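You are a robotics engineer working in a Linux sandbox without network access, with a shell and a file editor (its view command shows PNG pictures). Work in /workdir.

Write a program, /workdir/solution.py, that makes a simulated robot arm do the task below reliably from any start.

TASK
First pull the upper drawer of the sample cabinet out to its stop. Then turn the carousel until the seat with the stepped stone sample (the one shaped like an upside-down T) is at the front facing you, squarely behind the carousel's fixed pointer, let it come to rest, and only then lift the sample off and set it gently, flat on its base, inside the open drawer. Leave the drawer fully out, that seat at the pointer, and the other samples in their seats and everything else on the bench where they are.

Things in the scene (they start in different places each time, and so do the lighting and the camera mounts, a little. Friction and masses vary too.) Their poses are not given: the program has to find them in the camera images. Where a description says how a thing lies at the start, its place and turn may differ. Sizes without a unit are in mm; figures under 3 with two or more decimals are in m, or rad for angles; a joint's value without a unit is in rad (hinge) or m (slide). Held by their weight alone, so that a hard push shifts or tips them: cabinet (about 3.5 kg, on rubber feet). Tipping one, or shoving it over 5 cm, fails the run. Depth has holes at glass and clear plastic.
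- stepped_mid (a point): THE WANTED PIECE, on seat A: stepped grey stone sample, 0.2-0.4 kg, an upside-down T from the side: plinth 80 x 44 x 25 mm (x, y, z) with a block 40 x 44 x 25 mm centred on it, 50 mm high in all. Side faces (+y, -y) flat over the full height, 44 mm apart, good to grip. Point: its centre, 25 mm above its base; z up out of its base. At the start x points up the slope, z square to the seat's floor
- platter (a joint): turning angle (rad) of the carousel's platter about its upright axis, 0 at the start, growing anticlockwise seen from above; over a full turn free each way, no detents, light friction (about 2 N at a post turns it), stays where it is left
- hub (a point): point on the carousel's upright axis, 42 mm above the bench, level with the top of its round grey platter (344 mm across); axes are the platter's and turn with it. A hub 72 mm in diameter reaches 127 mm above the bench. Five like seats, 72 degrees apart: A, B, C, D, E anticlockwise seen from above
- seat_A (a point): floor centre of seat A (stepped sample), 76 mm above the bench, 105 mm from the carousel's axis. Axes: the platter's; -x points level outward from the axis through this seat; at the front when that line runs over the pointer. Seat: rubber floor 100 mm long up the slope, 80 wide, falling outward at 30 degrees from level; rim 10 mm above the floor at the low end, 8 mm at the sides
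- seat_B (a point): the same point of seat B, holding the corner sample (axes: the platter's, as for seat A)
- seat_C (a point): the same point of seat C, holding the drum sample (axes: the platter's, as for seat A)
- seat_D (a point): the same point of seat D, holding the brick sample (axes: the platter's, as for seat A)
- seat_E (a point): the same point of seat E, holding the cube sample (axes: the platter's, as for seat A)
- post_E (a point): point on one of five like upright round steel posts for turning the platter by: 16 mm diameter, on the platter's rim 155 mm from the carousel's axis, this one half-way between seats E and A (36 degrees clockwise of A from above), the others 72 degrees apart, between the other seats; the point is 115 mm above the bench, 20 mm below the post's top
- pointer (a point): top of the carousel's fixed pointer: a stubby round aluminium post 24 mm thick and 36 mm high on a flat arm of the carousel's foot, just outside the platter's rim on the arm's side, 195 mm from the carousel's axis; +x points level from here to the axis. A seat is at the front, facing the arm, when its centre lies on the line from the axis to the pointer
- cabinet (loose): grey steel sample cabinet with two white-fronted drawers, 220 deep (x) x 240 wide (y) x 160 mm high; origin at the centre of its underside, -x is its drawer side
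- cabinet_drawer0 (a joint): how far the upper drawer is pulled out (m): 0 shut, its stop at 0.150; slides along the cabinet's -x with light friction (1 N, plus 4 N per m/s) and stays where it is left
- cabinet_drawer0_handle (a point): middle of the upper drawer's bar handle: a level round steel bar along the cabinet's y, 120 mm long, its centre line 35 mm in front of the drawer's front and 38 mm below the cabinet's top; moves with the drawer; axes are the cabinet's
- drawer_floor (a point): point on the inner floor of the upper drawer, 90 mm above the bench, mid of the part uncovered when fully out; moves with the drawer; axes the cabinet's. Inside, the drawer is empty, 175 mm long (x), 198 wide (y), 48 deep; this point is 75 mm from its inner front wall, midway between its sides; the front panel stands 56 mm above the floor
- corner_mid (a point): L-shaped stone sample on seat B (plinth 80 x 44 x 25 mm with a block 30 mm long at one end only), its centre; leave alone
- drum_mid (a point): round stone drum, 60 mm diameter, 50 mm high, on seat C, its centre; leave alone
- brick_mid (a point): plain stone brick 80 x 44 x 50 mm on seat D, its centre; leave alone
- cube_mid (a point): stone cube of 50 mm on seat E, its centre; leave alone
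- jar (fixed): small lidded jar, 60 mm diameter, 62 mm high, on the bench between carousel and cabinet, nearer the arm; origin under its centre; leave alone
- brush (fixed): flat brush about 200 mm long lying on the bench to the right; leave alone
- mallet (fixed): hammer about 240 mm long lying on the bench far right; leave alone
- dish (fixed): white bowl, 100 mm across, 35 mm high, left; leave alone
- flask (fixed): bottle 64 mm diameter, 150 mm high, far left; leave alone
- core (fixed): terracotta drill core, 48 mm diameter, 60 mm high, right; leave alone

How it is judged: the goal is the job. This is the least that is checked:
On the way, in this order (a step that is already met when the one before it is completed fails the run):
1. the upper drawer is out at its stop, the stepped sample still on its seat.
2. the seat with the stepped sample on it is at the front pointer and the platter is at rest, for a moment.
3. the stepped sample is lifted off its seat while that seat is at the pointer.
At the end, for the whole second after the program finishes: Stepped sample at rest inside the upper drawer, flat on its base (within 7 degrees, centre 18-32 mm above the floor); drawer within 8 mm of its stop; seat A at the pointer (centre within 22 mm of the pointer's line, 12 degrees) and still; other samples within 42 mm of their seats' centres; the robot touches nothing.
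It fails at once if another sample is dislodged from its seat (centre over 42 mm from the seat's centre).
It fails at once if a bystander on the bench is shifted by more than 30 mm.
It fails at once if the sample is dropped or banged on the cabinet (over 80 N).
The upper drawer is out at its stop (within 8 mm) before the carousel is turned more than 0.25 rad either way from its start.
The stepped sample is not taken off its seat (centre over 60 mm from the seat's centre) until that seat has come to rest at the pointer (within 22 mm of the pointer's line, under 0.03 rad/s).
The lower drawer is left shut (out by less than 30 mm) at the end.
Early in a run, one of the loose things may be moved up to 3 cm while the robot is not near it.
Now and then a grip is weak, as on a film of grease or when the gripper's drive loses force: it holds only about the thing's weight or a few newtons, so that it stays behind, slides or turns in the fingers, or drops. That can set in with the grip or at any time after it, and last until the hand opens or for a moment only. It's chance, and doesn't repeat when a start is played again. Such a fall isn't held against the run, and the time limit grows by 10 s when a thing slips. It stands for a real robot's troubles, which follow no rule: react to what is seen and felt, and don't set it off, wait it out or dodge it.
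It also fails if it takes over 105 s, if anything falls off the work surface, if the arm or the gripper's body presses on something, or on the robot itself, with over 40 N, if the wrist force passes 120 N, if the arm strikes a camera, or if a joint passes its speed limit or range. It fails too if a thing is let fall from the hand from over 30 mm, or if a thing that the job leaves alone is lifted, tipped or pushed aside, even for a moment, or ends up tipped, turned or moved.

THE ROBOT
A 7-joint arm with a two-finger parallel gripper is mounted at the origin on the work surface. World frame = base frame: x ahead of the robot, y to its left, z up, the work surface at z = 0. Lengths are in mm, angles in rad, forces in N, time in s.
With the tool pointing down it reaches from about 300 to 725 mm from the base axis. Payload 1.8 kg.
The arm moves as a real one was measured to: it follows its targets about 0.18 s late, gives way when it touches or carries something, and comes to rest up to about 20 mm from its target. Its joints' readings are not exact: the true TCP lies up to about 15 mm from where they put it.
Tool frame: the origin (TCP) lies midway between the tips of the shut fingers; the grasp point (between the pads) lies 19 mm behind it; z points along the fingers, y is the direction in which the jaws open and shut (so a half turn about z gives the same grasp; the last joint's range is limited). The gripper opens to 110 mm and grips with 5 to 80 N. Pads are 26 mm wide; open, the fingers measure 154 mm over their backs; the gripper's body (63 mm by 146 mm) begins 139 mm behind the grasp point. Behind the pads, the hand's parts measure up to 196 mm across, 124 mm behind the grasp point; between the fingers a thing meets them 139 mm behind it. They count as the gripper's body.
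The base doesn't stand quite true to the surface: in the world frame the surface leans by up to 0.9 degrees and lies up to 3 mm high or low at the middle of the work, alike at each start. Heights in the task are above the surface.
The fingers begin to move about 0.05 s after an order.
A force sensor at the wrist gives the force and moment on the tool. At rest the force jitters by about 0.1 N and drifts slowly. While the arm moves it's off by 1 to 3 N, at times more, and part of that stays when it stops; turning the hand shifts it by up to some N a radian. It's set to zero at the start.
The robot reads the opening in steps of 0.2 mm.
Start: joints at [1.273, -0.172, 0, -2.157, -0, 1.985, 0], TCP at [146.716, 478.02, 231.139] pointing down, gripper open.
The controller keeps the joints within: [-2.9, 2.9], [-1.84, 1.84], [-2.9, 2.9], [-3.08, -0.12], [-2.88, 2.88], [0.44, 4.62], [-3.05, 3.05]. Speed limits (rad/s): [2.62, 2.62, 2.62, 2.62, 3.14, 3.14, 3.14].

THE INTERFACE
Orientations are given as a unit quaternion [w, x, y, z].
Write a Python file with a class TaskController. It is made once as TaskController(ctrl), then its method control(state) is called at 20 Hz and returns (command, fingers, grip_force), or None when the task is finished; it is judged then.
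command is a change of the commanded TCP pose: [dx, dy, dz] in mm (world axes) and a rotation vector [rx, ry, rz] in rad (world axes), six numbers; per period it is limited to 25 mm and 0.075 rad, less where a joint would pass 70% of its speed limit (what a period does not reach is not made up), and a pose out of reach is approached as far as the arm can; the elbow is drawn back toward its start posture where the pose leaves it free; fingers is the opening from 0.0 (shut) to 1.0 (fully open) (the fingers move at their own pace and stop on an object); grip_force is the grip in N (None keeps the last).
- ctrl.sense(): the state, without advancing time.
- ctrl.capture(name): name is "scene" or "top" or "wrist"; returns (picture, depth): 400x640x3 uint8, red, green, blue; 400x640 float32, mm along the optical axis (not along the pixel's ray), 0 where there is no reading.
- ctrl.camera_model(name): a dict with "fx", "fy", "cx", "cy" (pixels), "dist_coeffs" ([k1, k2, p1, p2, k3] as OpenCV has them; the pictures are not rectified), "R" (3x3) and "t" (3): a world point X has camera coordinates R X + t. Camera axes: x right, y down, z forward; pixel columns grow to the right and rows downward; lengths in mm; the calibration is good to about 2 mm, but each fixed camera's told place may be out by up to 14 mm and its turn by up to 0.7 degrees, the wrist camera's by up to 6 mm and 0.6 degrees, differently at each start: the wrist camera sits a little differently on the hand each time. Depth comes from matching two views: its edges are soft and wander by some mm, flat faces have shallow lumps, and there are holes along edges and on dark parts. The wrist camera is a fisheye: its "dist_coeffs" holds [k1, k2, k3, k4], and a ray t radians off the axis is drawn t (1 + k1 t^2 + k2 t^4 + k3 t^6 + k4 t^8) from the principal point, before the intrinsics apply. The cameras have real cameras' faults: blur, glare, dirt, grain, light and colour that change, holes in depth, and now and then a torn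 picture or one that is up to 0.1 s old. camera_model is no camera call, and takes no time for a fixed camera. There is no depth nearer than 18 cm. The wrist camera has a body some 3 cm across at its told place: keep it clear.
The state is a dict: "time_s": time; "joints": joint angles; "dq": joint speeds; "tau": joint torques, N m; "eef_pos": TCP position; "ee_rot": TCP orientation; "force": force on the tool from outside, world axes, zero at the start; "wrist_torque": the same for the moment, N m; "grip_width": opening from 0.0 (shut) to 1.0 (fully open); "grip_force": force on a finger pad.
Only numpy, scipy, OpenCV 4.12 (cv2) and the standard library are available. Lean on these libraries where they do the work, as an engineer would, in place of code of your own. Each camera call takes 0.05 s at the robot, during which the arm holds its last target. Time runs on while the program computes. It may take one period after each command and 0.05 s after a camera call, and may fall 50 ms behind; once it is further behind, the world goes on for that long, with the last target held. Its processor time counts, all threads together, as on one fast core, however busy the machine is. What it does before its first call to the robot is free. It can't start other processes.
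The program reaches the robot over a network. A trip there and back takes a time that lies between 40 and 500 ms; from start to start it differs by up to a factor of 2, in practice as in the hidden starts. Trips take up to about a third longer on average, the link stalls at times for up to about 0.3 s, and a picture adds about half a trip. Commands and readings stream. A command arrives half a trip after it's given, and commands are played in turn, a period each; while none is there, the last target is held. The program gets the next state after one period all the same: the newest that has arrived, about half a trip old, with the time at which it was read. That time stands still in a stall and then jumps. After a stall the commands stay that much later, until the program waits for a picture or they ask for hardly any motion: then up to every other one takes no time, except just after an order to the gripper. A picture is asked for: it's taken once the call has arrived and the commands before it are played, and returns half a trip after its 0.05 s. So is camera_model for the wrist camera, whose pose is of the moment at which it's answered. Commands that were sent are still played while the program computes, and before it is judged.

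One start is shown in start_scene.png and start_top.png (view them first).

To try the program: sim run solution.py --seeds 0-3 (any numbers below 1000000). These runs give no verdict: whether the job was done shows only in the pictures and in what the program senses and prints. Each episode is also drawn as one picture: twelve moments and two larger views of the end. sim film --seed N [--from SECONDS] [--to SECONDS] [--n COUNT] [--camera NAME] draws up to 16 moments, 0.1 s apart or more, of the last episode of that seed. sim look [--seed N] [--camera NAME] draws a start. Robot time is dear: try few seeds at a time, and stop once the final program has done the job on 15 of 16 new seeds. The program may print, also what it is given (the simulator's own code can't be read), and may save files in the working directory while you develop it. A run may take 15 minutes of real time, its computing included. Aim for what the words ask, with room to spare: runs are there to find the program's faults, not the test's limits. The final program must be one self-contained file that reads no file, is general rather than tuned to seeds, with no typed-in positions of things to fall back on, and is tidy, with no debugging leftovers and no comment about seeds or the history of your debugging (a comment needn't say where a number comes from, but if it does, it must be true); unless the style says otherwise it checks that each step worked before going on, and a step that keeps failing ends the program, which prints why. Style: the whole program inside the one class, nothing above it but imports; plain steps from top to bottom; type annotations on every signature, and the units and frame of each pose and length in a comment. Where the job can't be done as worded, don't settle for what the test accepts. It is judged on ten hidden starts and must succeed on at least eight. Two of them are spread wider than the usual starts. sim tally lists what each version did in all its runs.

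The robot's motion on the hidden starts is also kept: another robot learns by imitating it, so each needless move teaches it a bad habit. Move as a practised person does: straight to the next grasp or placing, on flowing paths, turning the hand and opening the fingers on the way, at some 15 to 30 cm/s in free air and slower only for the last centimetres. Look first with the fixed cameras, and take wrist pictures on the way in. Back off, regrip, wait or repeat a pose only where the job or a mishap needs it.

View /workdir/start_scene.png

View /workdir/start_top.png

```bash
cd /workdir; ls -la; sim --help; sim run --help; sim look --help; sim film --help; nproc; python3 -c "import cv2,scipy,numpy;print(cv2.__version__,scipy.__version__,numpy.__version__)"; python3 -c "import matplotlib"
```

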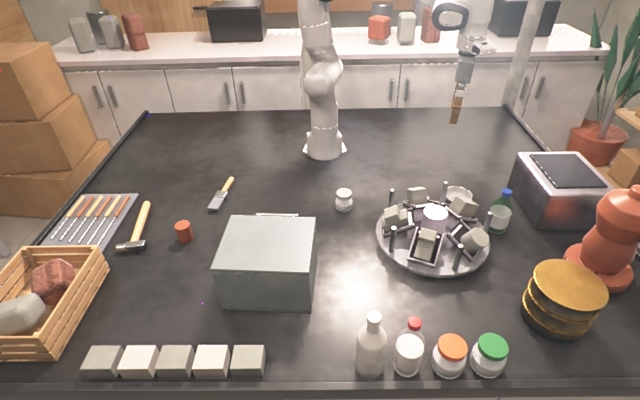

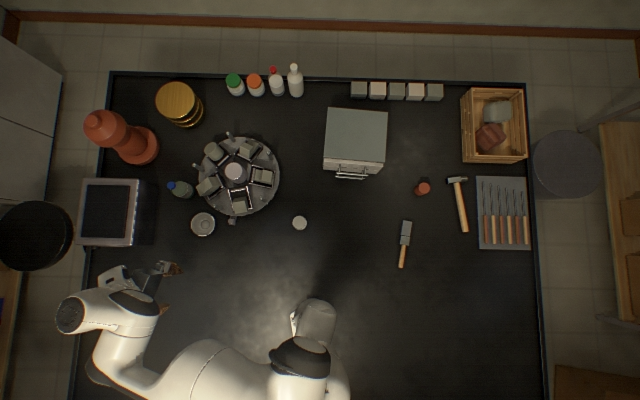

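```text
total 620
drwxr-xr-x  3 agent agent   4096 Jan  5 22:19 .
drwxr-xr-x 23 root  root    4096 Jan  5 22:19 ..
drwxr-xr-x  2 agent agent   4096 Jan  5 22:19 pics
-rw-r--r--  1 agent agent 296295 Jan  1  1970 start_scene.png
-rw-r--r--  1 agent agent 322540 Jan  1  1970 start_top.png
usage: sim [-h] {run,look,film,tally} ...

positional arguments:
  {run,look,film,tally}

options:
  -h, --help            show this help message and exit
usage: sim run [-h] [--seeds SEEDS] [--film] program

positional arguments:
  program

options:
  -h, --help     show this help message and exit
  --seeds SEEDS
  --film
usage: sim look [-h] [--seed SEED] [--camera CAMERA]

options:
  -h, --help       show this help message and exit
  --seed SEED
  --camera CAMERA
usage: sim film [-h] [--seed SEED] [--from START] [--to STOP] [--n N]
                [--camera CAMERA]

options:
  -h, --help       show this help message and exit
  --seed SEED
  --from START
  --to STOP
  --n N
  --camera CAMERA
4
4.12.0 1.16.1 2.3.5
Traceback (most recent call last):
  File "<string>", line 1, in <module>
    import matplotlib
ModuleNotFoundError: No module named 'matplotlib'
```

```bash
cd /workdir; mkdir -p data; cat > probe.py <<'E'
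import numpy as np, pickle, time, os
class TaskController:
    def __init__(s, ctrl):
        s.c=ctrl
    def control(s, st):
        d={'st':st}
        for n in ('top','scene','wrist'):
            d[n]=s.c.capture(n)+(s.c.camera_model(n),)
            print(n,s.c.sense()['time_s'])
        d['top2']=s.c.capture('top')
        k=len([f for f in os.listdir('data') if f.startswith('p')])
        pickle.dump(d,open(f'data/p{k}_{os.getpid()}.pkl','wb'))
        print(st); print([d[n][2] for n in ('top','scene','wrist')])
        return None
E
sim run probe.py --seeds 0-5; ls data pics; sim tally
```

```text
seed 0: ran (2.68 s)
  peaks (forces smoothed over 0.04 s; joint_speed as a share of its limit): {'wrist_N': 0.08, 'joint_speed': 0.0}
  printed:
    top 0.2167
    scene 0.5083
    wrist 1.0
    {'time_s': 0.0, 'joints': array([ 1.27299205e+00, -1.69324291e-01, -3.72455285e-06, -2.15741891e+00,
           -9.09064529e-08,  1.98525838e+00,  1.49847230e-05]), 'dq': array([-1.10437069e-03, -6.95923360e-05, -3.31485320e-04, -2.26696345e-04,
            5.32418242e-04,  7.15270331e-04,  2.45803555e-04]), 'tau': array([ 8.70940965e-02, -2.76179239e+01, -4.26692643e-02,  2.53871455e+01,
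            7.67438504e-01,  2.69137888e+00,  1.83343320e-02]), 'eef_pos': array([146.585079  , 477.57541848, 229.62354202]), 'ee_rot': array([ 0.00084269,  0.80418811,  0.59437317, -0.00114059]), 'force': array([0., 0., 0.]), 'wrist_torque': array([-0.00312758, -0.00202303, -0.00470438]), 'grip_force': 0.0, 'grip_width': 1.0}
    [{'fx': 291.7277777777778, 'fy': 291.7277777777778, 'cx': 318.5, 'cy': 200.09444444444443, 'dist_coeffs': array([0., 0., 0., 0., 0.]), 'R': array([[-1.30173457e-02, -9.99915269e-01,  5.84777103e-05],
           [-9.90627837e-01,  1.28884853e-02, -1.35979321e-01],
           [ 1.35967046e-01, -1.82801949e-03, -9.90711674e-01]]), 't': array([  -7.98937718,  487.15151179, 1175.61785411])}, {'fx': 392.82, 'fy': 392.22, 'cx': 321.86, 'cy': 203.25, 'dist_coeffs': array([-0.05363,  0.0599 ,  0.00045,  0.00134, -0.0205 ]), 'R': array([[-0.00336948,  0.99991722,  0.01241784],
           [ 0.62004128,  0.01183174, -0.78447997],
           [-0.78456195,  0.00505628, -0.62002982]]), 't': array([  -4.11810616, -204.64143448, 1699.80672551])}, {'fx': 419.3, 'fy': 419.0, 'cx': 319.5, 'cy': 199.5, 'dist_coeffs': array([-0.012,  0.   ,  0.   ,  0.   ]), 'R': array([[ 9.55752223e-01, -2.94172541e-01, -4.51810172e-04],
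           [-2.85880682e-01, -9.29172281e-01,  2.34331191e-01],
           [-6.93536112e-02, -2.23833393e-01, -9.72156720e-01]]), 't': array([ 20.36231563, 454.76901834, 574.58265744])}]
seed 1: ran (2.75 s)
  peaks (forces smoothed over 0.04 s; joint_speed as a share of its limit): {'wrist_N': 0.08, 'joint_speed': 0.0}
  printed:
    top 0.225
    scene 0.5583
    wrist 1.0417
    {'time_s': 0.0, 'joints': array([ 1.27300167e+00, -1.69315472e-01, -1.71450433e-05, -2.15742849e+00,
            2.62754609e-06,  1.98528383e+00, -4.03635217e-06]), 'dq': array([-9.82791683e-04,  2.39174800e-04,  1.25474890e-03,  4.92559073e-04,
            6.36782478e-04,  8.41803895e-05,  4.83998982e-04]), 'tau': array([ 9.11757718e-02, -2.75875523e+01, -2.80685572e-02,  2.54232994e+01,
            7.94493087e-01,  2.70304367e+00,  1.78587954e-02]), 'eef_pos': array([146.58697152, 477.57886815, 229.61683461]), 'ee_rot': array([ 0.00083867,  0.80418386,  0.59437894, -0.00113917]), 'force': array([0., 0., 0.]), 'wrist_torque': array([ 0.00464233, -0.01062143,  0.00314246]), 'grip_force': 0.0, 'grip_width': 1.0}
    [{'fx': 291.7277777777778, 'fy': 291.7277777777778, 'cx': 318.5, 'cy': 200.09444444444443, 'dist_coeffs': array([0., 0., 0., 0., 0.]), 'R': array([[-0.01967695, -0.99975538, -0.01009909],
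           [-0.98914229,  0.02093746, -0.14546186],
           [ 0.14563773,  0.00712719, -0.98931231]]), 't': array([  19.84378457,  473.11126939, 1189.22731384])}, {'fx': 392.82, 'fy': 392.22, 'cx': 321.86, 'cy': 203.25, 'dist_coeffs': array([-0.05363,  0.0599 ,  0.00045,  0.00134, -0.0205 ]), 'R': array([[ 0.02051021,  0.9997095 ,  0.01265873],
           [ 0.60846687, -0.00243483, -0.79357554],
           [-0.79331419,  0.02397882, -0.60834005]]), 't': array([ -19.74079429, -220.14902964, 1679.76980891])}, {'fx': 419.3, 'fy': 419.0, 'cx': 319.5, 'cy': 199.5, 'dist_coeffs': array([-0.012,  0.   ,  0.   ,  0.   ]), 'R': array([[ 9.55752291e-01, -2.94172320e-01, -4.51817045e-04],
           [-2.85880455e-01, -9.29172314e-01,  2.34331340e-01],
           [-6.93536098e-02, -2.23833550e-01, -9.72156684e-01]]), 't': array([ 20.35436836, 454.76775001, 574.58403264])}]
seed 2: ran (2.41 s)
  peaks (forces smoothed over 0.04 s; joint_speed as a share of its limit): {'wrist_N': 0.08, 'joint_speed': 0.0}
  printed:
    top 0.175
    scene 0.425
    wrist 0.8
    {'time_s': 0.0, 'joints': array([ 1.27301463e+00, -1.69315142e-01, -1.09557522e-05, -2.15741981e+00,
           -7.84232934e-06,  1.98529155e+00,  2.37697441e-06]), 'dq': array([ 0.00024532,  0.0005709 ,  0.00085533, -0.00083282,  0.00053415,
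           -0.00034005,  0.000227  ]), 'tau': array([ 8.65461822e-02, -2.76154300e+01, -7.34612269e-02,  2.53868142e+01,
            7.75759112e-01,  2.69344015e+00, -1.45172915e-02]), 'eef_pos': array([146.5826829 , 477.58685739, 229.62143521]), 'ee_rot': array([ 0.00083818,  0.80417886,  0.59438572, -0.00112954]), 'force': array([0., 0., 0.]), 'wrist_torque': array([ 0.00116915,  0.00609955, -0.00332204]), 'grip_force': 0.0, 'grip_width': 1.0}
    [{'fx': 291.7277777777778, 'fy': 291.7277777777778, 'cx': 318.5, 'cy': 200.09444444444443, 'dist_coeffs': array([0., 0., 0., 0., 0.]), 'R': array([[ 0.01307802, -0.99963364,  0.02369715],
           [-0.98943952, -0.01635877, -0.14402024],
           [ 0.14435513, -0.0215634 , -0.98929097]]), 't': array([ -19.39117268,  491.92087954, 1201.44523229])}, {'fx': 392.82, 'fy': 392.22, 'cx': 321.86, 'cy': 203.25, 'dist_coeffs': array([-0.05363,  0.0599 ,  0.00045,  0.00134, -0.0205 ]), 'R': array([[-0.00786509,  0.99991033, -0.01083841],
           [ 0.61822856, -0.00365679, -0.78598987],
           [-0.78595902, -0.01288249, -0.61814436]]), 't': array([  10.49209104, -228.39302633, 1699.88698444])}, {'fx': 419.3, 'fy': 419.0, 'cx': 319.5, 'cy': 199.5, 'dist_coeffs': array([-0.012,  0.   ,  0.   ,  0.   ]), 'R': array([[ 9.55752282e-01, -2.94172348e-01, -4.51997653e-04],
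           [-2.85880442e-01, -9.29172317e-01,  2.34331342e-01],
           [-6.93537849e-02, -2.23833498e-01, -9.72156684e-01]]), 't': array([ 20.34512801, 454.76897384, 574.58625837])}]
seed 3: ran (2.63 s)
  peaks (forces smoothed over 0.04 s; joint_speed as a share of its limit): {'wrist_N': 0.08, 'joint_speed': 0.0}
  printed:
    top 0.2083
    scene 0.5
    wrist 0.9583
    {'time_s': 0.0, 'joints': array([ 1.27300529e+00, -1.69316874e-01, -2.05674065e-05, -2.15742091e+00,
            1.55794324e-05,  1.98527876e+00,  5.41146194e-06]), 'dq': array([-0.00018866,  0.00073499,  0.000193  , -0.00063924,  0.00013134,
           -0.00105279,  0.00011857]), 'tau': array([ 1.17381213e-01, -2.76024603e+01, -5.76045800e-02,  2.53590773e+01,
            7.74969507e-01,  2.71106855e+00,  2.41974659e-02]), 'eef_pos': array([146.58376701, 477.58155789, 229.62067158]), 'ee_rot': array([ 0.00083252,  0.80418815,  0.59437313, -0.00114128]), 'force': array([0., 0., 0.]), 'wrist_torque': array([-0.00308967, -0.0042952 , -0.00656811]), 'grip_force': 0.0, 'grip_width': 1.0}
    [{'fx': 291.7277777777778, 'fy': 291.7277777777778, 'cx': 318.5, 'cy': 200.09444444444443, 'dist_coeffs': array([0., 0., 0., 0., 0.]), 'R': array([[ 0.02362182, -0.9997119 , -0.00425719],
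           [-0.99357139, -0.0230047 , -0.11084531],
           [ 0.11071544,  0.00684819, -0.99382855]]), 't': array([  -4.06040968,  463.08421313, 1215.33194154])}, {'fx': 392.82, 'fy': 392.22, 'cx': 321.86, 'cy': 203.25, 'dist_coeffs': array([-0.05363,  0.0599 ,  0.00045,  0.00134, -0.0205 ]), 'R': array([[-0.00494905,  0.99996055, -0.00737608],
           [ 0.62105448, -0.00270757, -0.78376272],
           [-0.78375177, -0.00845982, -0.62101658]]), 't': array([  16.8248359 , -234.23726811, 1701.53884548])}, {'fx': 419.3, 'fy': 419.0, 'cx': 319.5, 'cy': 199.5, 'dist_coeffs': array([-0.012,  0.   ,  0.   ,  0.   ]), 'R': array([[ 9.55752360e-01, -2.94172097e-01, -4.51848045e-04],
           [-2.85880241e-01, -9.29172411e-01,  2.34331217e-01],
           [-6.93535504e-02, -2.23833439e-01, -9.72156714e-01]]), 't': array([ 20.35730479, 454.76699556, 574.58317023])}]
seed 4: ran (2.29 s)
  peaks (forces smoothed over 0.04 s; joint_speed as a share of its limit): {'wrist_N': 0.08, 'joint_speed': 0.0}
  printed:
    top 0.1667
    scene 0.3833
    wrist 0.725
    {'time_s': 0.0, 'joints': array([ 1.27300394e+00, -1.69315066e-01, -1.36731965e-05, -2.15741319e+00,
            4.63495379e-06,  1.98527811e+00, -1.54715554e-05]), 'dq': array([-5.13341863e-04, -9.44680178e-05, -2.46170227e-05, -3.06132561e-05,
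            4.50216138e-04, -7.13455628e-04,  1.16417493e-04]), 'tau': array([ 9.74455372e-02, -2.76400098e+01, -6.87033267e-02,  2.53923840e+01,
            7.61153116e-01,  2.73342366e+00, -2.18747935e-02]), 'eef_pos': array([146.58509554, 477.58417626, 229.62334983]), 'ee_rot': array([ 0.00083544,  0.80417902,  0.5943855 , -0.00113586]), 'force': array([0., 0., 0.]), 'wrist_torque': array([ 0.01219971, -0.00876234,  0.0131011 ]), 'grip_force': 0.0, 'grip_width': 1.0}
    [{'fx': 291.7277777777778, 'fy': 291.7277777777778, 'cx': 318.5, 'cy': 200.09444444444443, 'dist_coeffs': array([0., 0., 0., 0., 0.]), 'R': array([[ 0.00670714, -0.99984225, -0.0164465 ],
           [-0.98904805, -0.00420793, -0.1475339 ],
           [ 0.14744142,  0.01725591, -0.98892025]]), 't': array([   5.68013983,  478.29202678, 1187.93001232])}, {'fx': 392.82, 'fy': 392.22, 'cx': 321.86, 'cy': 203.25, 'dist_coeffs': array([-0.05363,  0.0599 ,  0.00045,  0.00134, -0.0205 ]), 'R': array([[ 2.26318872e-04,  9.99975591e-01, -6.98334934e-03],
           [ 5.99827475e-01, -5.72333191e-03, -8.00108895e-01],
           [-8.00129333e-01, -4.00772506e-03, -5.99814129e-01]]), 't': array([ -13.77707341, -181.25711898, 1708.60097605])}, {'fx': 419.3, 'fy': 419.0, 'cx': 319.5, 'cy': 199.5, 'dist_coeffs': array([-0.012,  0.   ,  0.   ,  0.   ]), 'R': array([[ 9.55752409e-01, -2.94171938e-01, -4.51754893e-04],
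           [-2.85880099e-01, -9.29172429e-01,  2.34331316e-01],
           [-6.93534554e-02, -2.23833572e-01, -9.72156690e-01]]), 't': array([ 20.35381995, 454.76793796, 574.58415376])}]
seed 5: ran (2.73 s)
  peaks (forces smoothed over 0.04 s; joint_speed as a share of its limit): {'wrist_N': 0.08, 'joint_speed': 0.0}
  printed:
    top 0.2167
    scene 0.5167
    wrist 1.025
    {'time_s': 0.0, 'joints': array([ 1.27300602e+00, -1.69325270e-01, -1.61754519e-05, -2.15743558e+00,
            6.46304509e-06,  1.98526601e+00, -1.83862261e-05]), 'dq': array([-0.00068075, -0.00046225,  0.0006099 , -0.00023966,  0.00049782,
           -0.00159552, -0.00036563]), 'tau': array([  0.11011343, -27.64738653,  -0.04086733,  25.34509746,
             0.7556725 ,   2.68589743,   0.0307285 ]), 'eef_pos': array([146.5810006 , 477.57208522, 229.61683768]), 'ee_rot': array([ 0.00084181,  0.80417847,  0.59438621, -0.00114624]), 'force': array([0., 0., 0.]), 'wrist_torque': array([-0.00103102,  0.0027597 ,  0.00442383]), 'grip_force': 0.0, 'grip_width': 1.0}
    [{'fx': 291.7277777777778, 'fy': 291.7277777777778, 'cx': 318.5, 'cy': 200.09444444444443, 'dist_coeffs': array([0., 0., 0., 0., 0.]), 'R': array([[-0.02158076, -0.99964368,  0.01570959],
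           [-0.99085036,  0.0192917 , -0.13357914],
           [ 0.13322848, -0.01844859, -0.99091363]]), 't': array([  -2.03708873,  471.32644622, 1183.28946467])}, {'fx': 392.82, 'fy': 392.22, 'cx': 321.86, 'cy': 203.25, 'dist_coeffs': array([-0.05363,  0.0599 ,  0.00045,  0.00134, -0.0205 ]), 'R': array([[-0.01674417,  0.99974767,  0.01497436],
           [ 0.61355904,  0.02209897, -0.78933956],
           [-0.7894713 , -0.00402919, -0.61377425]]), 't': array([  20.68893892, -210.67741137, 1698.72734085])}, {'fx': 419.3, 'fy': 419.0, 'cx': 319.5, 'cy': 199.5, 'dist_coeffs': array([-0.012,  0.   ,  0.   ,  0.   ]), 'R': array([[ 9.55752366e-01, -2.94172077e-01, -4.51853136e-04],
           [-2.85880212e-01, -9.29172390e-01,  2.34331335e-01],
           [-6.93535852e-02, -2.23833552e-01, -9.72156685e-01]]), 't': array([ 20.35027595, 454.76924956, 574.58533775])}]
6 run
data:
p0_871.pkl
p1_868.pkl
p2_872.pkl
p3_869.pkl
p4_1627.pkl
p5_1705.pkl

pics:
version 1, probe.py: 6 runs, on seeds 0-5; peak wrist force 0 N, highest fall 0 mm
The program as it stands hasn't run.
```

```bash
cd /workdir; cat > lib.py <<'E'
import numpy as np, cv2, pickle, glob
def cloud(depth,m,fish=False):
    K=np.array([[m['fx'],0,m['cx']],[0,m['fy'],m['cy']],[0,0,1]])
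    v,u=np.mgrid[:400,:640]; p=np.stack([u,v],-1).reshape(-1,1,2).astype(float)
    D=np.array(m['dist_coeffs'],float)
    r=cv2.fisheye.undistortPoints(p,K,D) if len(D)==4 else cv2.undistortPoints(p,K,D)
    r=np.concatenate([r.reshape(400,640,2),np.ones((400,640,1))],-1)
    return (r*depth[...,None]-m['t'])@m['R']
def hmap(P,ok,x0=300,x1=900,y0=-450,y1=550,res=2,zmax=180,rad=1,col=None):
    Q=P[ok]; H=int((x1-x0)/res);W=int((y1-y0)/res)
    im=np.zeros((H,W,3),np.uint8)
    c=cv2.applyColorMap(np.clip((Q[:,2]+10)/zmax*255,0,255).astype(np.uint8)[:,None],cv2.COLORMAP_TURBO)[:,0] if col is None else col[ok][:,::-1]
    o=np.argsort(Q[:,2]);Q=Q[o];c=c[o]
    i=((x1-Q[:,0])/res).astype(int);j=((y1-Q[:,1])/res).astype(int)
    k=(i>=0)&(i<H-rad)&(j>=0)&(j<W-rad)&(Q[:,2]<zmax+30)
    for a,b,cc in zip(i[k],j[k],c[k]): im[a:a+rad+1,b:b+rad+1]=cc
    return im
E
cat > v.py <<'E'
from lib import *
rows=[];rg=[]
for f in sorted(glob.glob('data/p*')):
    d=pickle.load(open(f,'rb'))
    r=[]
    for n in('top','scene'):
        im,dp,m=d[n];P=cloud(dp,m); r.append(hmap(P,dp>0))
        print(f,n,-m['R'].T@m['t'])
    r.append(cv2.resize(d['top'][0][70:250,150:450,::-1],(500,300),interpolation=cv2.INTER_CUBIC))
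    rows.append(np.hstack(r))
cv2.imwrite('a.png',np.vstack(rows[:3]));cv2.imwrite('b.png',np.vstack(rows[3:]))
im,dp,m=d['wrist']
cv2.imwrite('c.png',np.hstack([im[...,::-1],cv2.applyColorMap((dp/3).astype(np.uint8),cv2.COLORMAP_TURBO)]))
from scipy.spatial.transform import Rotation as R
st=d['st'];Rt=R.from_quat(st['ee_rot'],scalar_first=True).as_matrix()
print(Rt, Rt.T@(-m['R'].T@m['t']-st['eef_pos']), Rt.T@m['R'].T)
E
python3 v.py
```

View /workdir/a.png

View /workdir/b.png

View /workdir/c.png

```text
data/p0_871.pkl top [ 325.64712409   -1.72895436 1259.14501341]
data/p0_871.pkl scene [1479.14145899   -3.06366541  873.22149183]
data/p1_868.pkl top [ 322.63656082  -12.11829299 1230.94133129]
data/p1_868.pkl scene [1460.47594135   -2.05566997  893.44489397]
data/p2_872.pkl top [ 313.54476941   14.57039171 1259.88499346]
data/p2_872.pkl scene [1477.32312753   10.57244758  871.37467173]
data/p3_869.pkl top [ 295.16846152    1.45732721 1245.53727705]
data/p3_869.pkl scene [1466.94350261  -21.07986631  847.41625223]
data/p4_1627.pkl top [ 297.86560612  -12.80694444 1245.42575206]
data/p4_1627.pkl scene [1475.82787704   19.58694542  879.72136225]
data/p5_1705.pkl top [ 309.3221621    10.70096629 1235.52904264]
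data/p5_1705.pkl scene [1470.70593572   -9.18347615  876.02927853]
[[ 2.93407447e-01  9.55987113e-01 -8.42844147e-04]
 [ 9.55983253e-01 -2.93408658e-01 -2.71655803e-03]
 [-2.84429224e-03 -8.68653175e-06 -9.99995955e-01]] [  76.57246946  -19.69306741 -222.63117349] [[-7.97432463e-04 -9.72819134e-01 -2.31564888e-01]
 [ 9.99999583e-01 -6.72610199e-04 -6.17986865e-04]
 [ 4.45436541e-04 -2.31565284e-01  9.72819264e-01]]
```

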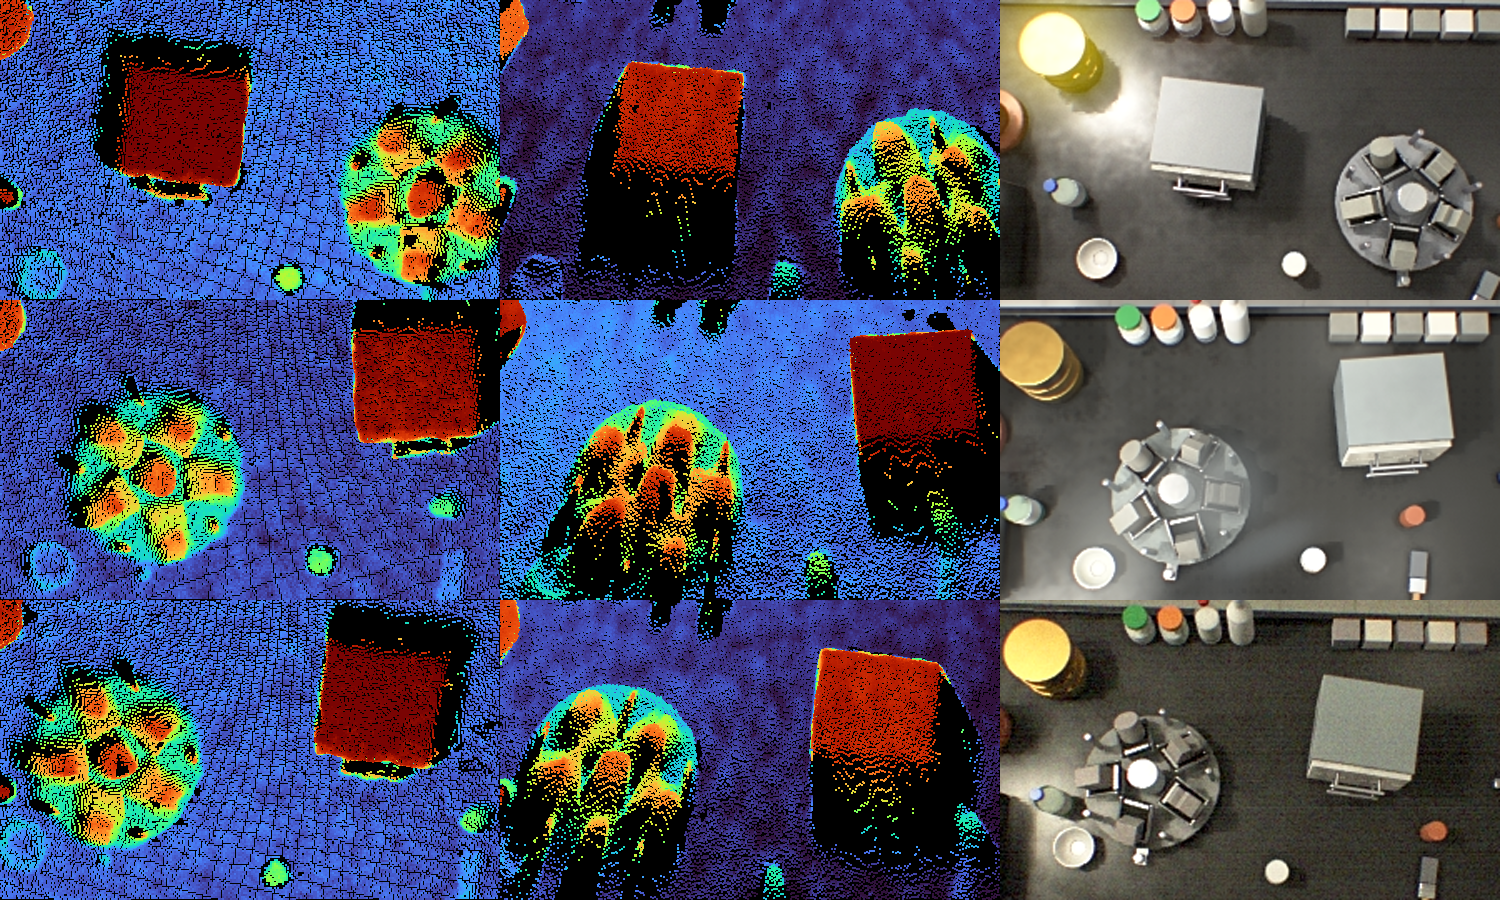

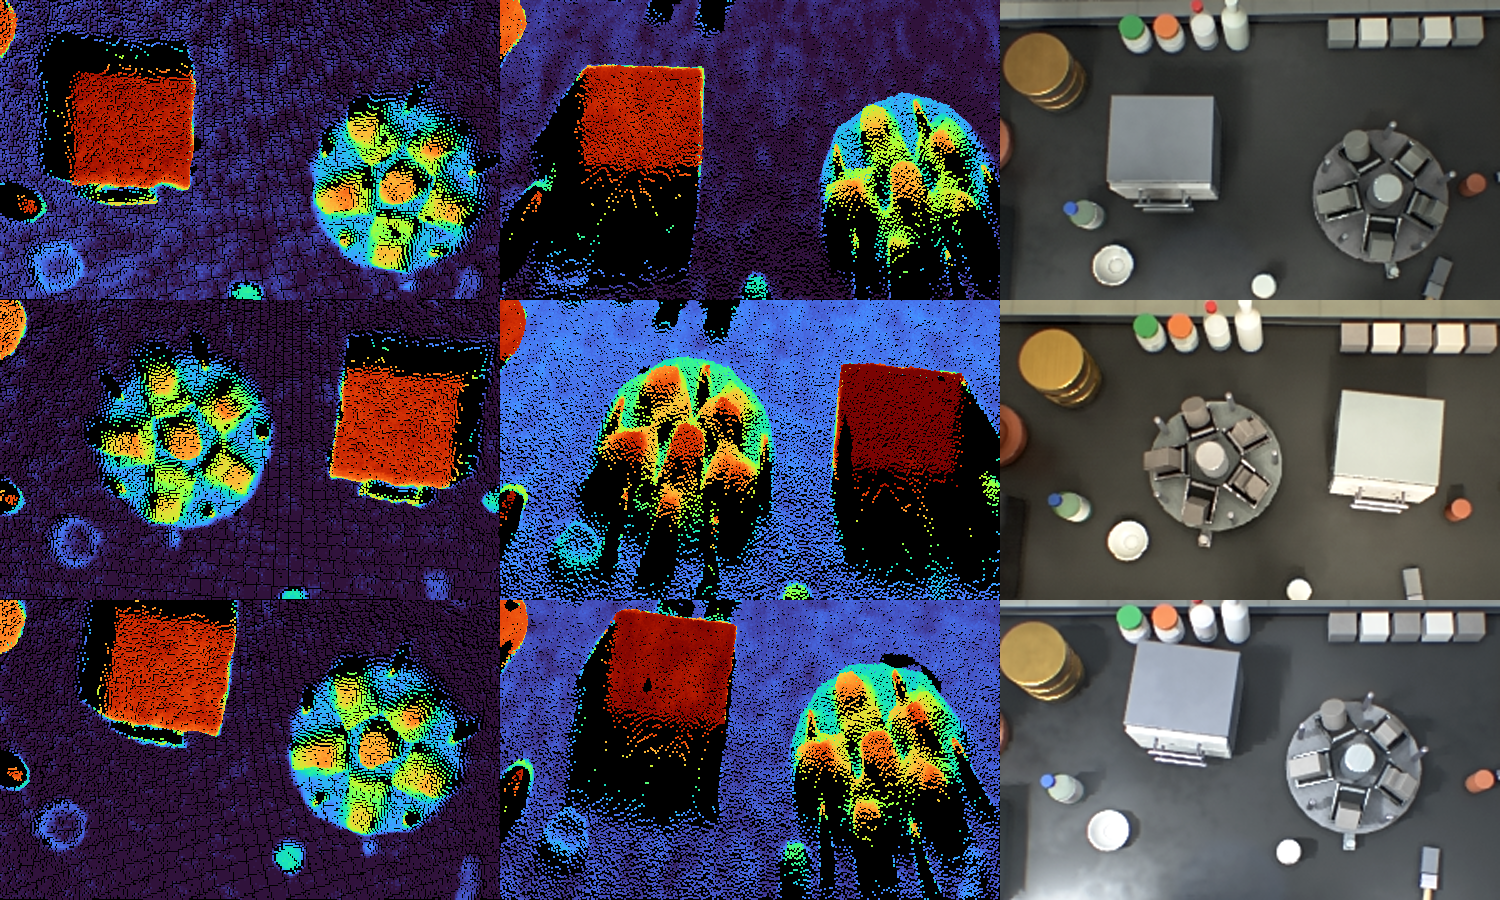

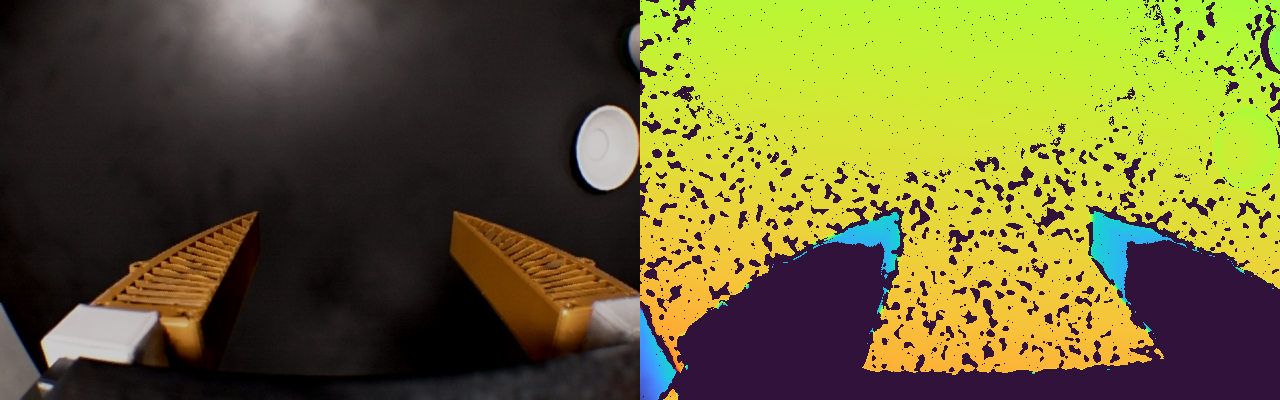

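```bash
cd /workdir; cat >> lib.py <<'E'
from scipy.spatial.transform import Rotation as Rot
def fk(q,L=0,all=False):
    a=[0,0,0,82.5,-82.5,0,88];d=[333,0,316,0,384,0,107+L];al=np.array([0,-1,1,1,-1,1,1])*np.pi/2
    T=np.eye(4);Ts=[]
    for i in range(7):
        c,s,ca,sa=np.cos(q[i]),np.sin(q[i]),np.cos(al[i]),np.sin(al[i])
        T=T@np.array([[c,-s,0,a[i]],[s*ca,c*ca,-sa,-sa*d[i]],[s*sa,c*sa,ca,ca*d[i]],[0,0,0,1]]);Ts.append(T)
    return Ts if all else T
E
cat > v.py <<'E'
from lib import *
np.set_printoptions(precision=3,suppress=True)
print(fk([1.273, -0.172, 0, -2.157, -0, 1.985, 0]))
rows=[];r2=[];r3=[]
for f in sorted(glob.glob('data/p*')):
    d=pickle.load(open(f,'rb'))
    im,dp,m=d['wrist']
    a=im[180:300,180:520,::-1];b=cv2.applyColorMap(np.clip((dp[180:300,180:520]-170)*3,0,255).astype(np.uint8),cv2.COLORMAP_TURBO)
    rows.append(cv2.resize(np.hstack([a,b]),None,fx=2,fy=2,interpolation=cv2.INTER_NEAREST))
cv2.imwrite('a.png',np.vstack(rows))
E
python3 v.py; sim look --seed 1 --camera wrist; sim look --seed 7; ls pics
```

View /workdir/a.png

```text
[[  0.293   0.956   0.    146.686]
 [  0.956  -0.293   0.    477.925]
 [  0.      0.     -1.    472.436]
 [  0.      0.      0.      1.   ]]
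picture: /workdir/pics/look_1.png
picture: /workdir/pics/look_2.png
look_1.png
look_2.png
```

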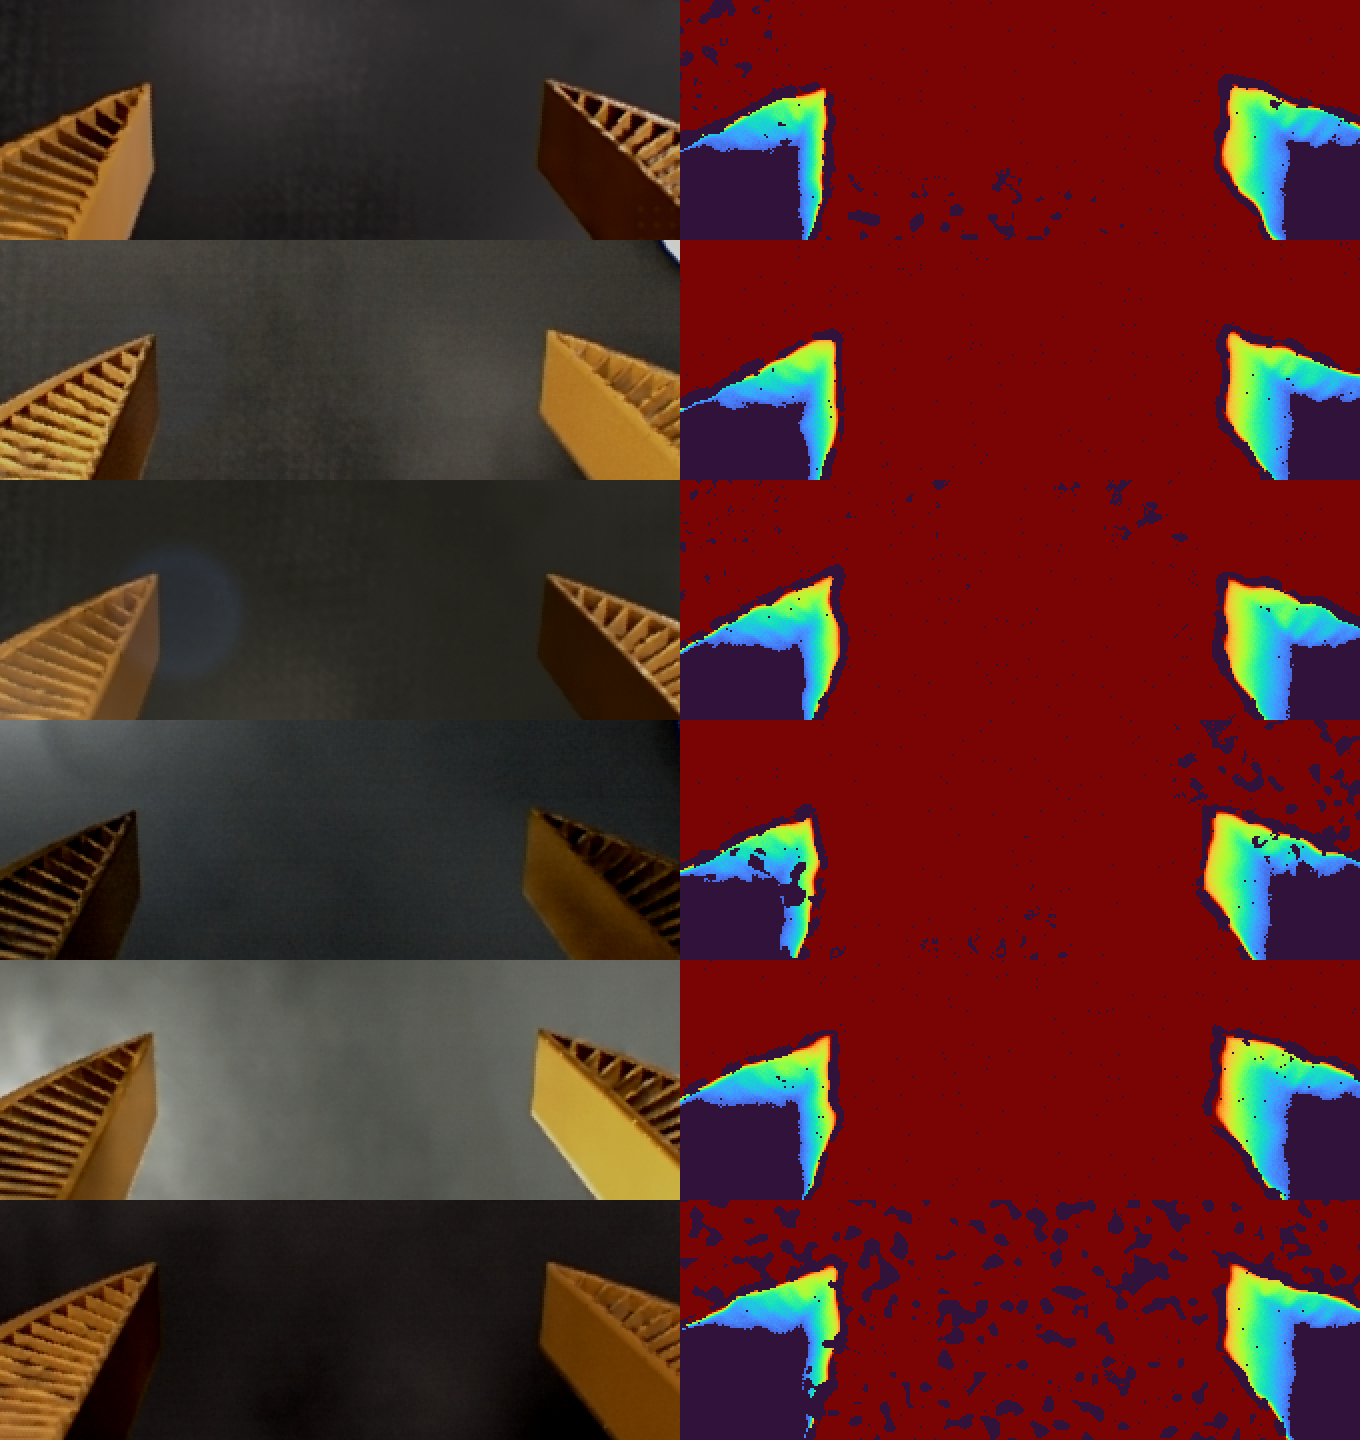

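```bash
cd /workdir; cat >> lib.py <<'E'
def coarse(dp,m):
    P=cloud(dp,m)[dp>0]
    P=P[(P[:,0]>200)&(P[:,0]<1000)&(abs(P[:,1])<650)]
    B=P[(abs(P[:,2])<45)&(P[:,0]<850)][::5]; A=np.c_[B[:,:2],np.ones(len(B))]; c=np.array([0,0,np.median(B[:,2])])
    for t in (20,10,6,6):
        k=abs(B[:,2]-A@c)<t; c=np.linalg.lstsq(A[k],B[k,2],rcond=None)[0]
    P[:,2]-=P[:,:2]@c[:2]+c[2]
    def ras(k):
        g=np.zeros((200,325),np.uint8); g[((P[k,0]-200)/4).astype(int),((P[k,1]+650)/4).astype(int)]=1
        return cv2.morphologyEx(g,cv2.MORPH_CLOSE,np.ones((3,3)))
    g=cv2.morphologyEx(ras(abs(P[:,2]-160)<14),cv2.MORPH_OPEN,np.ones((5,5)))
    best=None
    for cn in cv2.findContours(g,cv2.RETR_EXTERNAL,cv2.CHAIN_APPROX_NONE)[0]:
        r=cv2.minAreaRect((cn[:,0,::-1]*4+[202,-648]).astype(np.float32))
        e=abs(min(r[1])-220)+abs(max(r[1])-240)
        if best is None or e<best[0]: best=(e,r)
    r=best[1]; yaw=np.radians((r[2]+45)%90-45)
    g=ras((P[:,2]>25)&(P[:,2]<140)).astype(np.float32)-ras(P[:,2]<15)-ras(P[:,2]>150)
    rr=np.hypot(*np.mgrid[-50:51,-50:51])*4
    s=cv2.filter2D(g,-1,np.float32(rr<172)-np.float32((rr>=172)&(rr<200)),borderType=cv2.BORDER_CONSTANT)
    i,j=np.unravel_index(s.argmax(),s.shape)
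    return np.array(r[0]),yaw,r[1],np.array([202+4.*i,-648+4.*j]),c
E
cat > v.py <<'E'
from lib import *
np.set_printoptions(precision=3,suppress=True)
for f in sorted(glob.glob('data/p*')):
    d=pickle.load(open(f,'rb'))
    print(coarse(*d['top'][1:]))
    im,dp,m=d['wrist'];st=d['st'];Rt=Rot.from_quat(st['ee_rot'],scalar_first=True).as_matrix()
    W=cloud(dp,m);P=(W[(dp>0)&(dp<270)]-st['eef_pos'])@Rt
    for s in(-1,1):
        Q=P[P[:,1]*s>0]
        print('   ',s,'zmax',np.percentile(Q[:,2],[90,97]),[ (np.percentile(Q[(Q[:,2]>a)&(Q[:,2]<a+10),0],[3,75,90]).round(1),np.percentile(Q[(Q[:,2]>a)&(Q[:,2]<a+10),1]*s,[15,97]).round(1)) for a in(-40,-25)])
    B=W[(dp>300)&(abs(W[...,2])<20)];print('   plane',np.linalg.lstsq(np.c_[B[:,:2]-st['eef_pos'][:2],np.ones(len(B))],B[:,2],rcond=None)[0])
E
python3 v.py
cat > probe2_body.py <<'E'
import os,time
class TaskController:
    def __init__(s, ctrl):
        s.c=ctrl; s.g=s.run(); s.log=[]; s.shots=[]; s.f=1.0
    def control(s, st):
        s.st=st
        try: r=next(s.g)
        except StopIteration:
            pickle.dump((s.log,s.shots),open(f'data/q_{int(s.cab[1])}.pkl','wb')); return None
        s.log.append((st,s.p.copy(),s.R.as_quat())); return r
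    def shot(s,n):
        a=s.c.capture(n); st=s.c.sense(); s.shots.append((n,)+a+(s.c.camera_model(n),st,s.c.sense()))
    def move(s,p,R,hold=12):
        p0,R0=s.p.copy(),s.R; w=(R*R0.inv()).as_rotvec()
        n=int(max(np.linalg.norm(p-p0)/200,np.linalg.norm(w)/0.8,0.6)*20)
        for i in range(1,n+1+hold):
            u=min(i/n,1);u=u*u*(3-2*u); pn=p0+u*(p-p0);Rn=Rot.from_rotvec(w*u)*R0
            c=np.r_[pn-s.p,(Rn*s.R.inv()).as_rotvec()]; s.p,s.R=pn,Rn
            yield c,s.f,20
    def run(s):
        s.p=s.st['eef_pos'].copy(); s.R=Rot.from_quat(s.st['ee_rot'],scalar_first=True)
        s.shot('top'); s.shot('wrist'); cab,yaw,_,hub,_=coarse(*s.shots[0][2:4]); s.cab=cab
        tool=lambda y,t:Rot.from_euler('ZYX',[y,-t,np.pi])
        ax=np.array([np.cos(yaw),np.sin(yaw)])
        yield from s.move(np.r_[cab-ax*180,210],tool(yaw,.3),20); s.shot('wrist')
        s.f=.4
        yield from s.move(np.r_[cab-ax*170,175],tool(yaw,.3),20); s.shot('wrist')
        s.f=1
        yield from s.move(np.r_[cab-ax*300,200],tool(yaw,.3))
        yield from s.move(np.r_[hub-170*np.array([np.cos(.6),np.sin(.6)]),200],tool(.6,.3),20); s.shot('wrist')
        yield from s.move(np.r_[hub-[170,0],190],tool(0,.52),20); s.shot('wrist');s.shot('top');s.shot('scene')
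E
cat lib.py probe2_body.py > probe2.py; sim run probe2.py --seeds 0-2
```

```text
(array([646.574, 182.311]), np.float64(-0.09065986246069545), (237.9279327392578, 214.3886260986328), array([ 506., -300.]), array([ 0.003, -0.007, 15.26 ]))
    -1 zmax [-14.39    9.901] [(array([-15.8,  11.8,  12.3]), array([55.6, 78.5])), (array([-13.2,  11.3,  11.8]), array([56. , 78.2]))]
    1 zmax [-12.524   1.886] [(array([-21.5,  11.5,  12.4]), array([54.5, 87.3])), (array([-25.8,  10.7,  12.1]), array([54.9, 89.7]))]
   plane [0.025 0.007 7.737]
(array([ 736.8 , -279.21]), np.float64(0.02563540972196701), (217.4669952392578, 241.15151977539062), array([546., 236.]), array([0.003, 0.003, 3.611]))
    -1 zmax [-11.918   4.933] [(array([-19.4,   7.7,   8.3]), array([53.2, 81.2])), (array([-31.8,   8.2,   8.8]), array([ 53.4, 112.7]))]
    1 zmax [-11.147   5.091] [(array([-16.9,   7.7,   8.5]), array([55.9, 86.9])), (array([-24.5,   7.3,   8.2]), array([56.1, 98.2]))]
   plane [0.022 0.009 6.327]
(array([ 688.199, -211.209]), np.float64(-0.13552773524191442), (237.43893432617188, 224.28793334960938), array([578., 320.]), array([0.009, 0.004, 6.8  ]))
    -1 zmax [-12.281   3.915] [(array([-15.7,   7.5,   7.9]), array([53.9, 80.4])), (array([-18.4,   7.3,   8. ]), array([53.6, 86.6]))]
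    1 zmax [-11.733   2.678] [(array([-16.7,   6.5,   7.7]), array([55.5, 78.4])), (array([-18.8,   6.4,   7.1]), array([55.7, 76.3]))]
   plane [0.034 0.007 5.11 ]
(array([644., 284.]), np.float64(0.0), (240.0, 220.0), array([ 530., -244.]), array([ 0.001,  0.012, -6.38 ]))
    -1 zmax [-11.869   6.677] [(array([-19.3,   9.4,   9.8]), array([58.7, 86.3])), (array([-24.9,   8.8,   9.2]), array([58.8, 79.1]))]
    1 zmax [-9.643  8.709] [(array([-13.5,   8.6,   9.6]), array([50.7, 82.9])), (array([-18.1,   8.1,   9.5]), array([49.8, 75.2]))]
   plane [0.027 0.007 7.921]
(array([ 645.101, -244.267]), np.float64(-0.1022066631570065), (238.4414825439453, 222.72903442382812), array([618., 180.]), array([  0.001,   0.003, -11.722]))
    -1 zmax [-8.547  7.876] [(array([-12.7,  12.4,  13. ]), array([54.8, 92.8])), (array([-14.8,  12. ,  12.3]), array([55.2, 85.1]))]
    1 zmax [-7.398  8.871] [(array([-13.1,  12.5,  13.2]), array([54. , 80.8])), (array([-13.8,  12.7,  13.6]), array([53.8, 83.2]))]
   plane [ 0.028  0.005 -0.128]
(array([758.668, 212.407]), np.float64(-0.13800607295234216), (238.0482940673828, 223.74118041992188), array([ 602., -200.]), array([  0.003,   0.002, -14.384]))
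    -1 zmax [-9.484  8.866] [(array([-10. ,  16.3,  17. ]), array([53.9, 94.6])), (array([-23.1,  15.8,  16.4]), array([53.2, 84.6]))]
    1 zmax [-9.068  4.882] [(array([-10.3,  14.9,  15.7]), array([55.7, 82.9])), (array([-17.5,  14.3,  15.3]), array([55.4, 86.9]))]
   plane [0.031 0.008 3.693]
seed 0: ran (17.69 s, 0.05 s of it while the program computed)
  peaks (forces smoothed over 0.04 s; joint_speed as a share of its limit): {'wrist_N': 2.76, 'joint_speed': 0.65}
seed 1: ran (16.4 s)
  peaks (forces smoothed over 0.04 s; joint_speed as a share of its limit): {'wrist_N': 2.41, 'joint_speed': 0.47}
seed 2: ran (16.41 s, 0.11 s of it while the program computed)
  peaks (forces smoothed over 0.04 s; joint_speed as a share of its limit): {'wrist_N': 2.5, 'joint_speed': 0.71}
seed 0 drawn, picture: /workdir/pics/film_9_0.png
seed 1 drawn, picture: /workdir/pics/film_9_1.png
seed 2 drawn, picture: /workdir/pics/film_9_2.png
3 run
```

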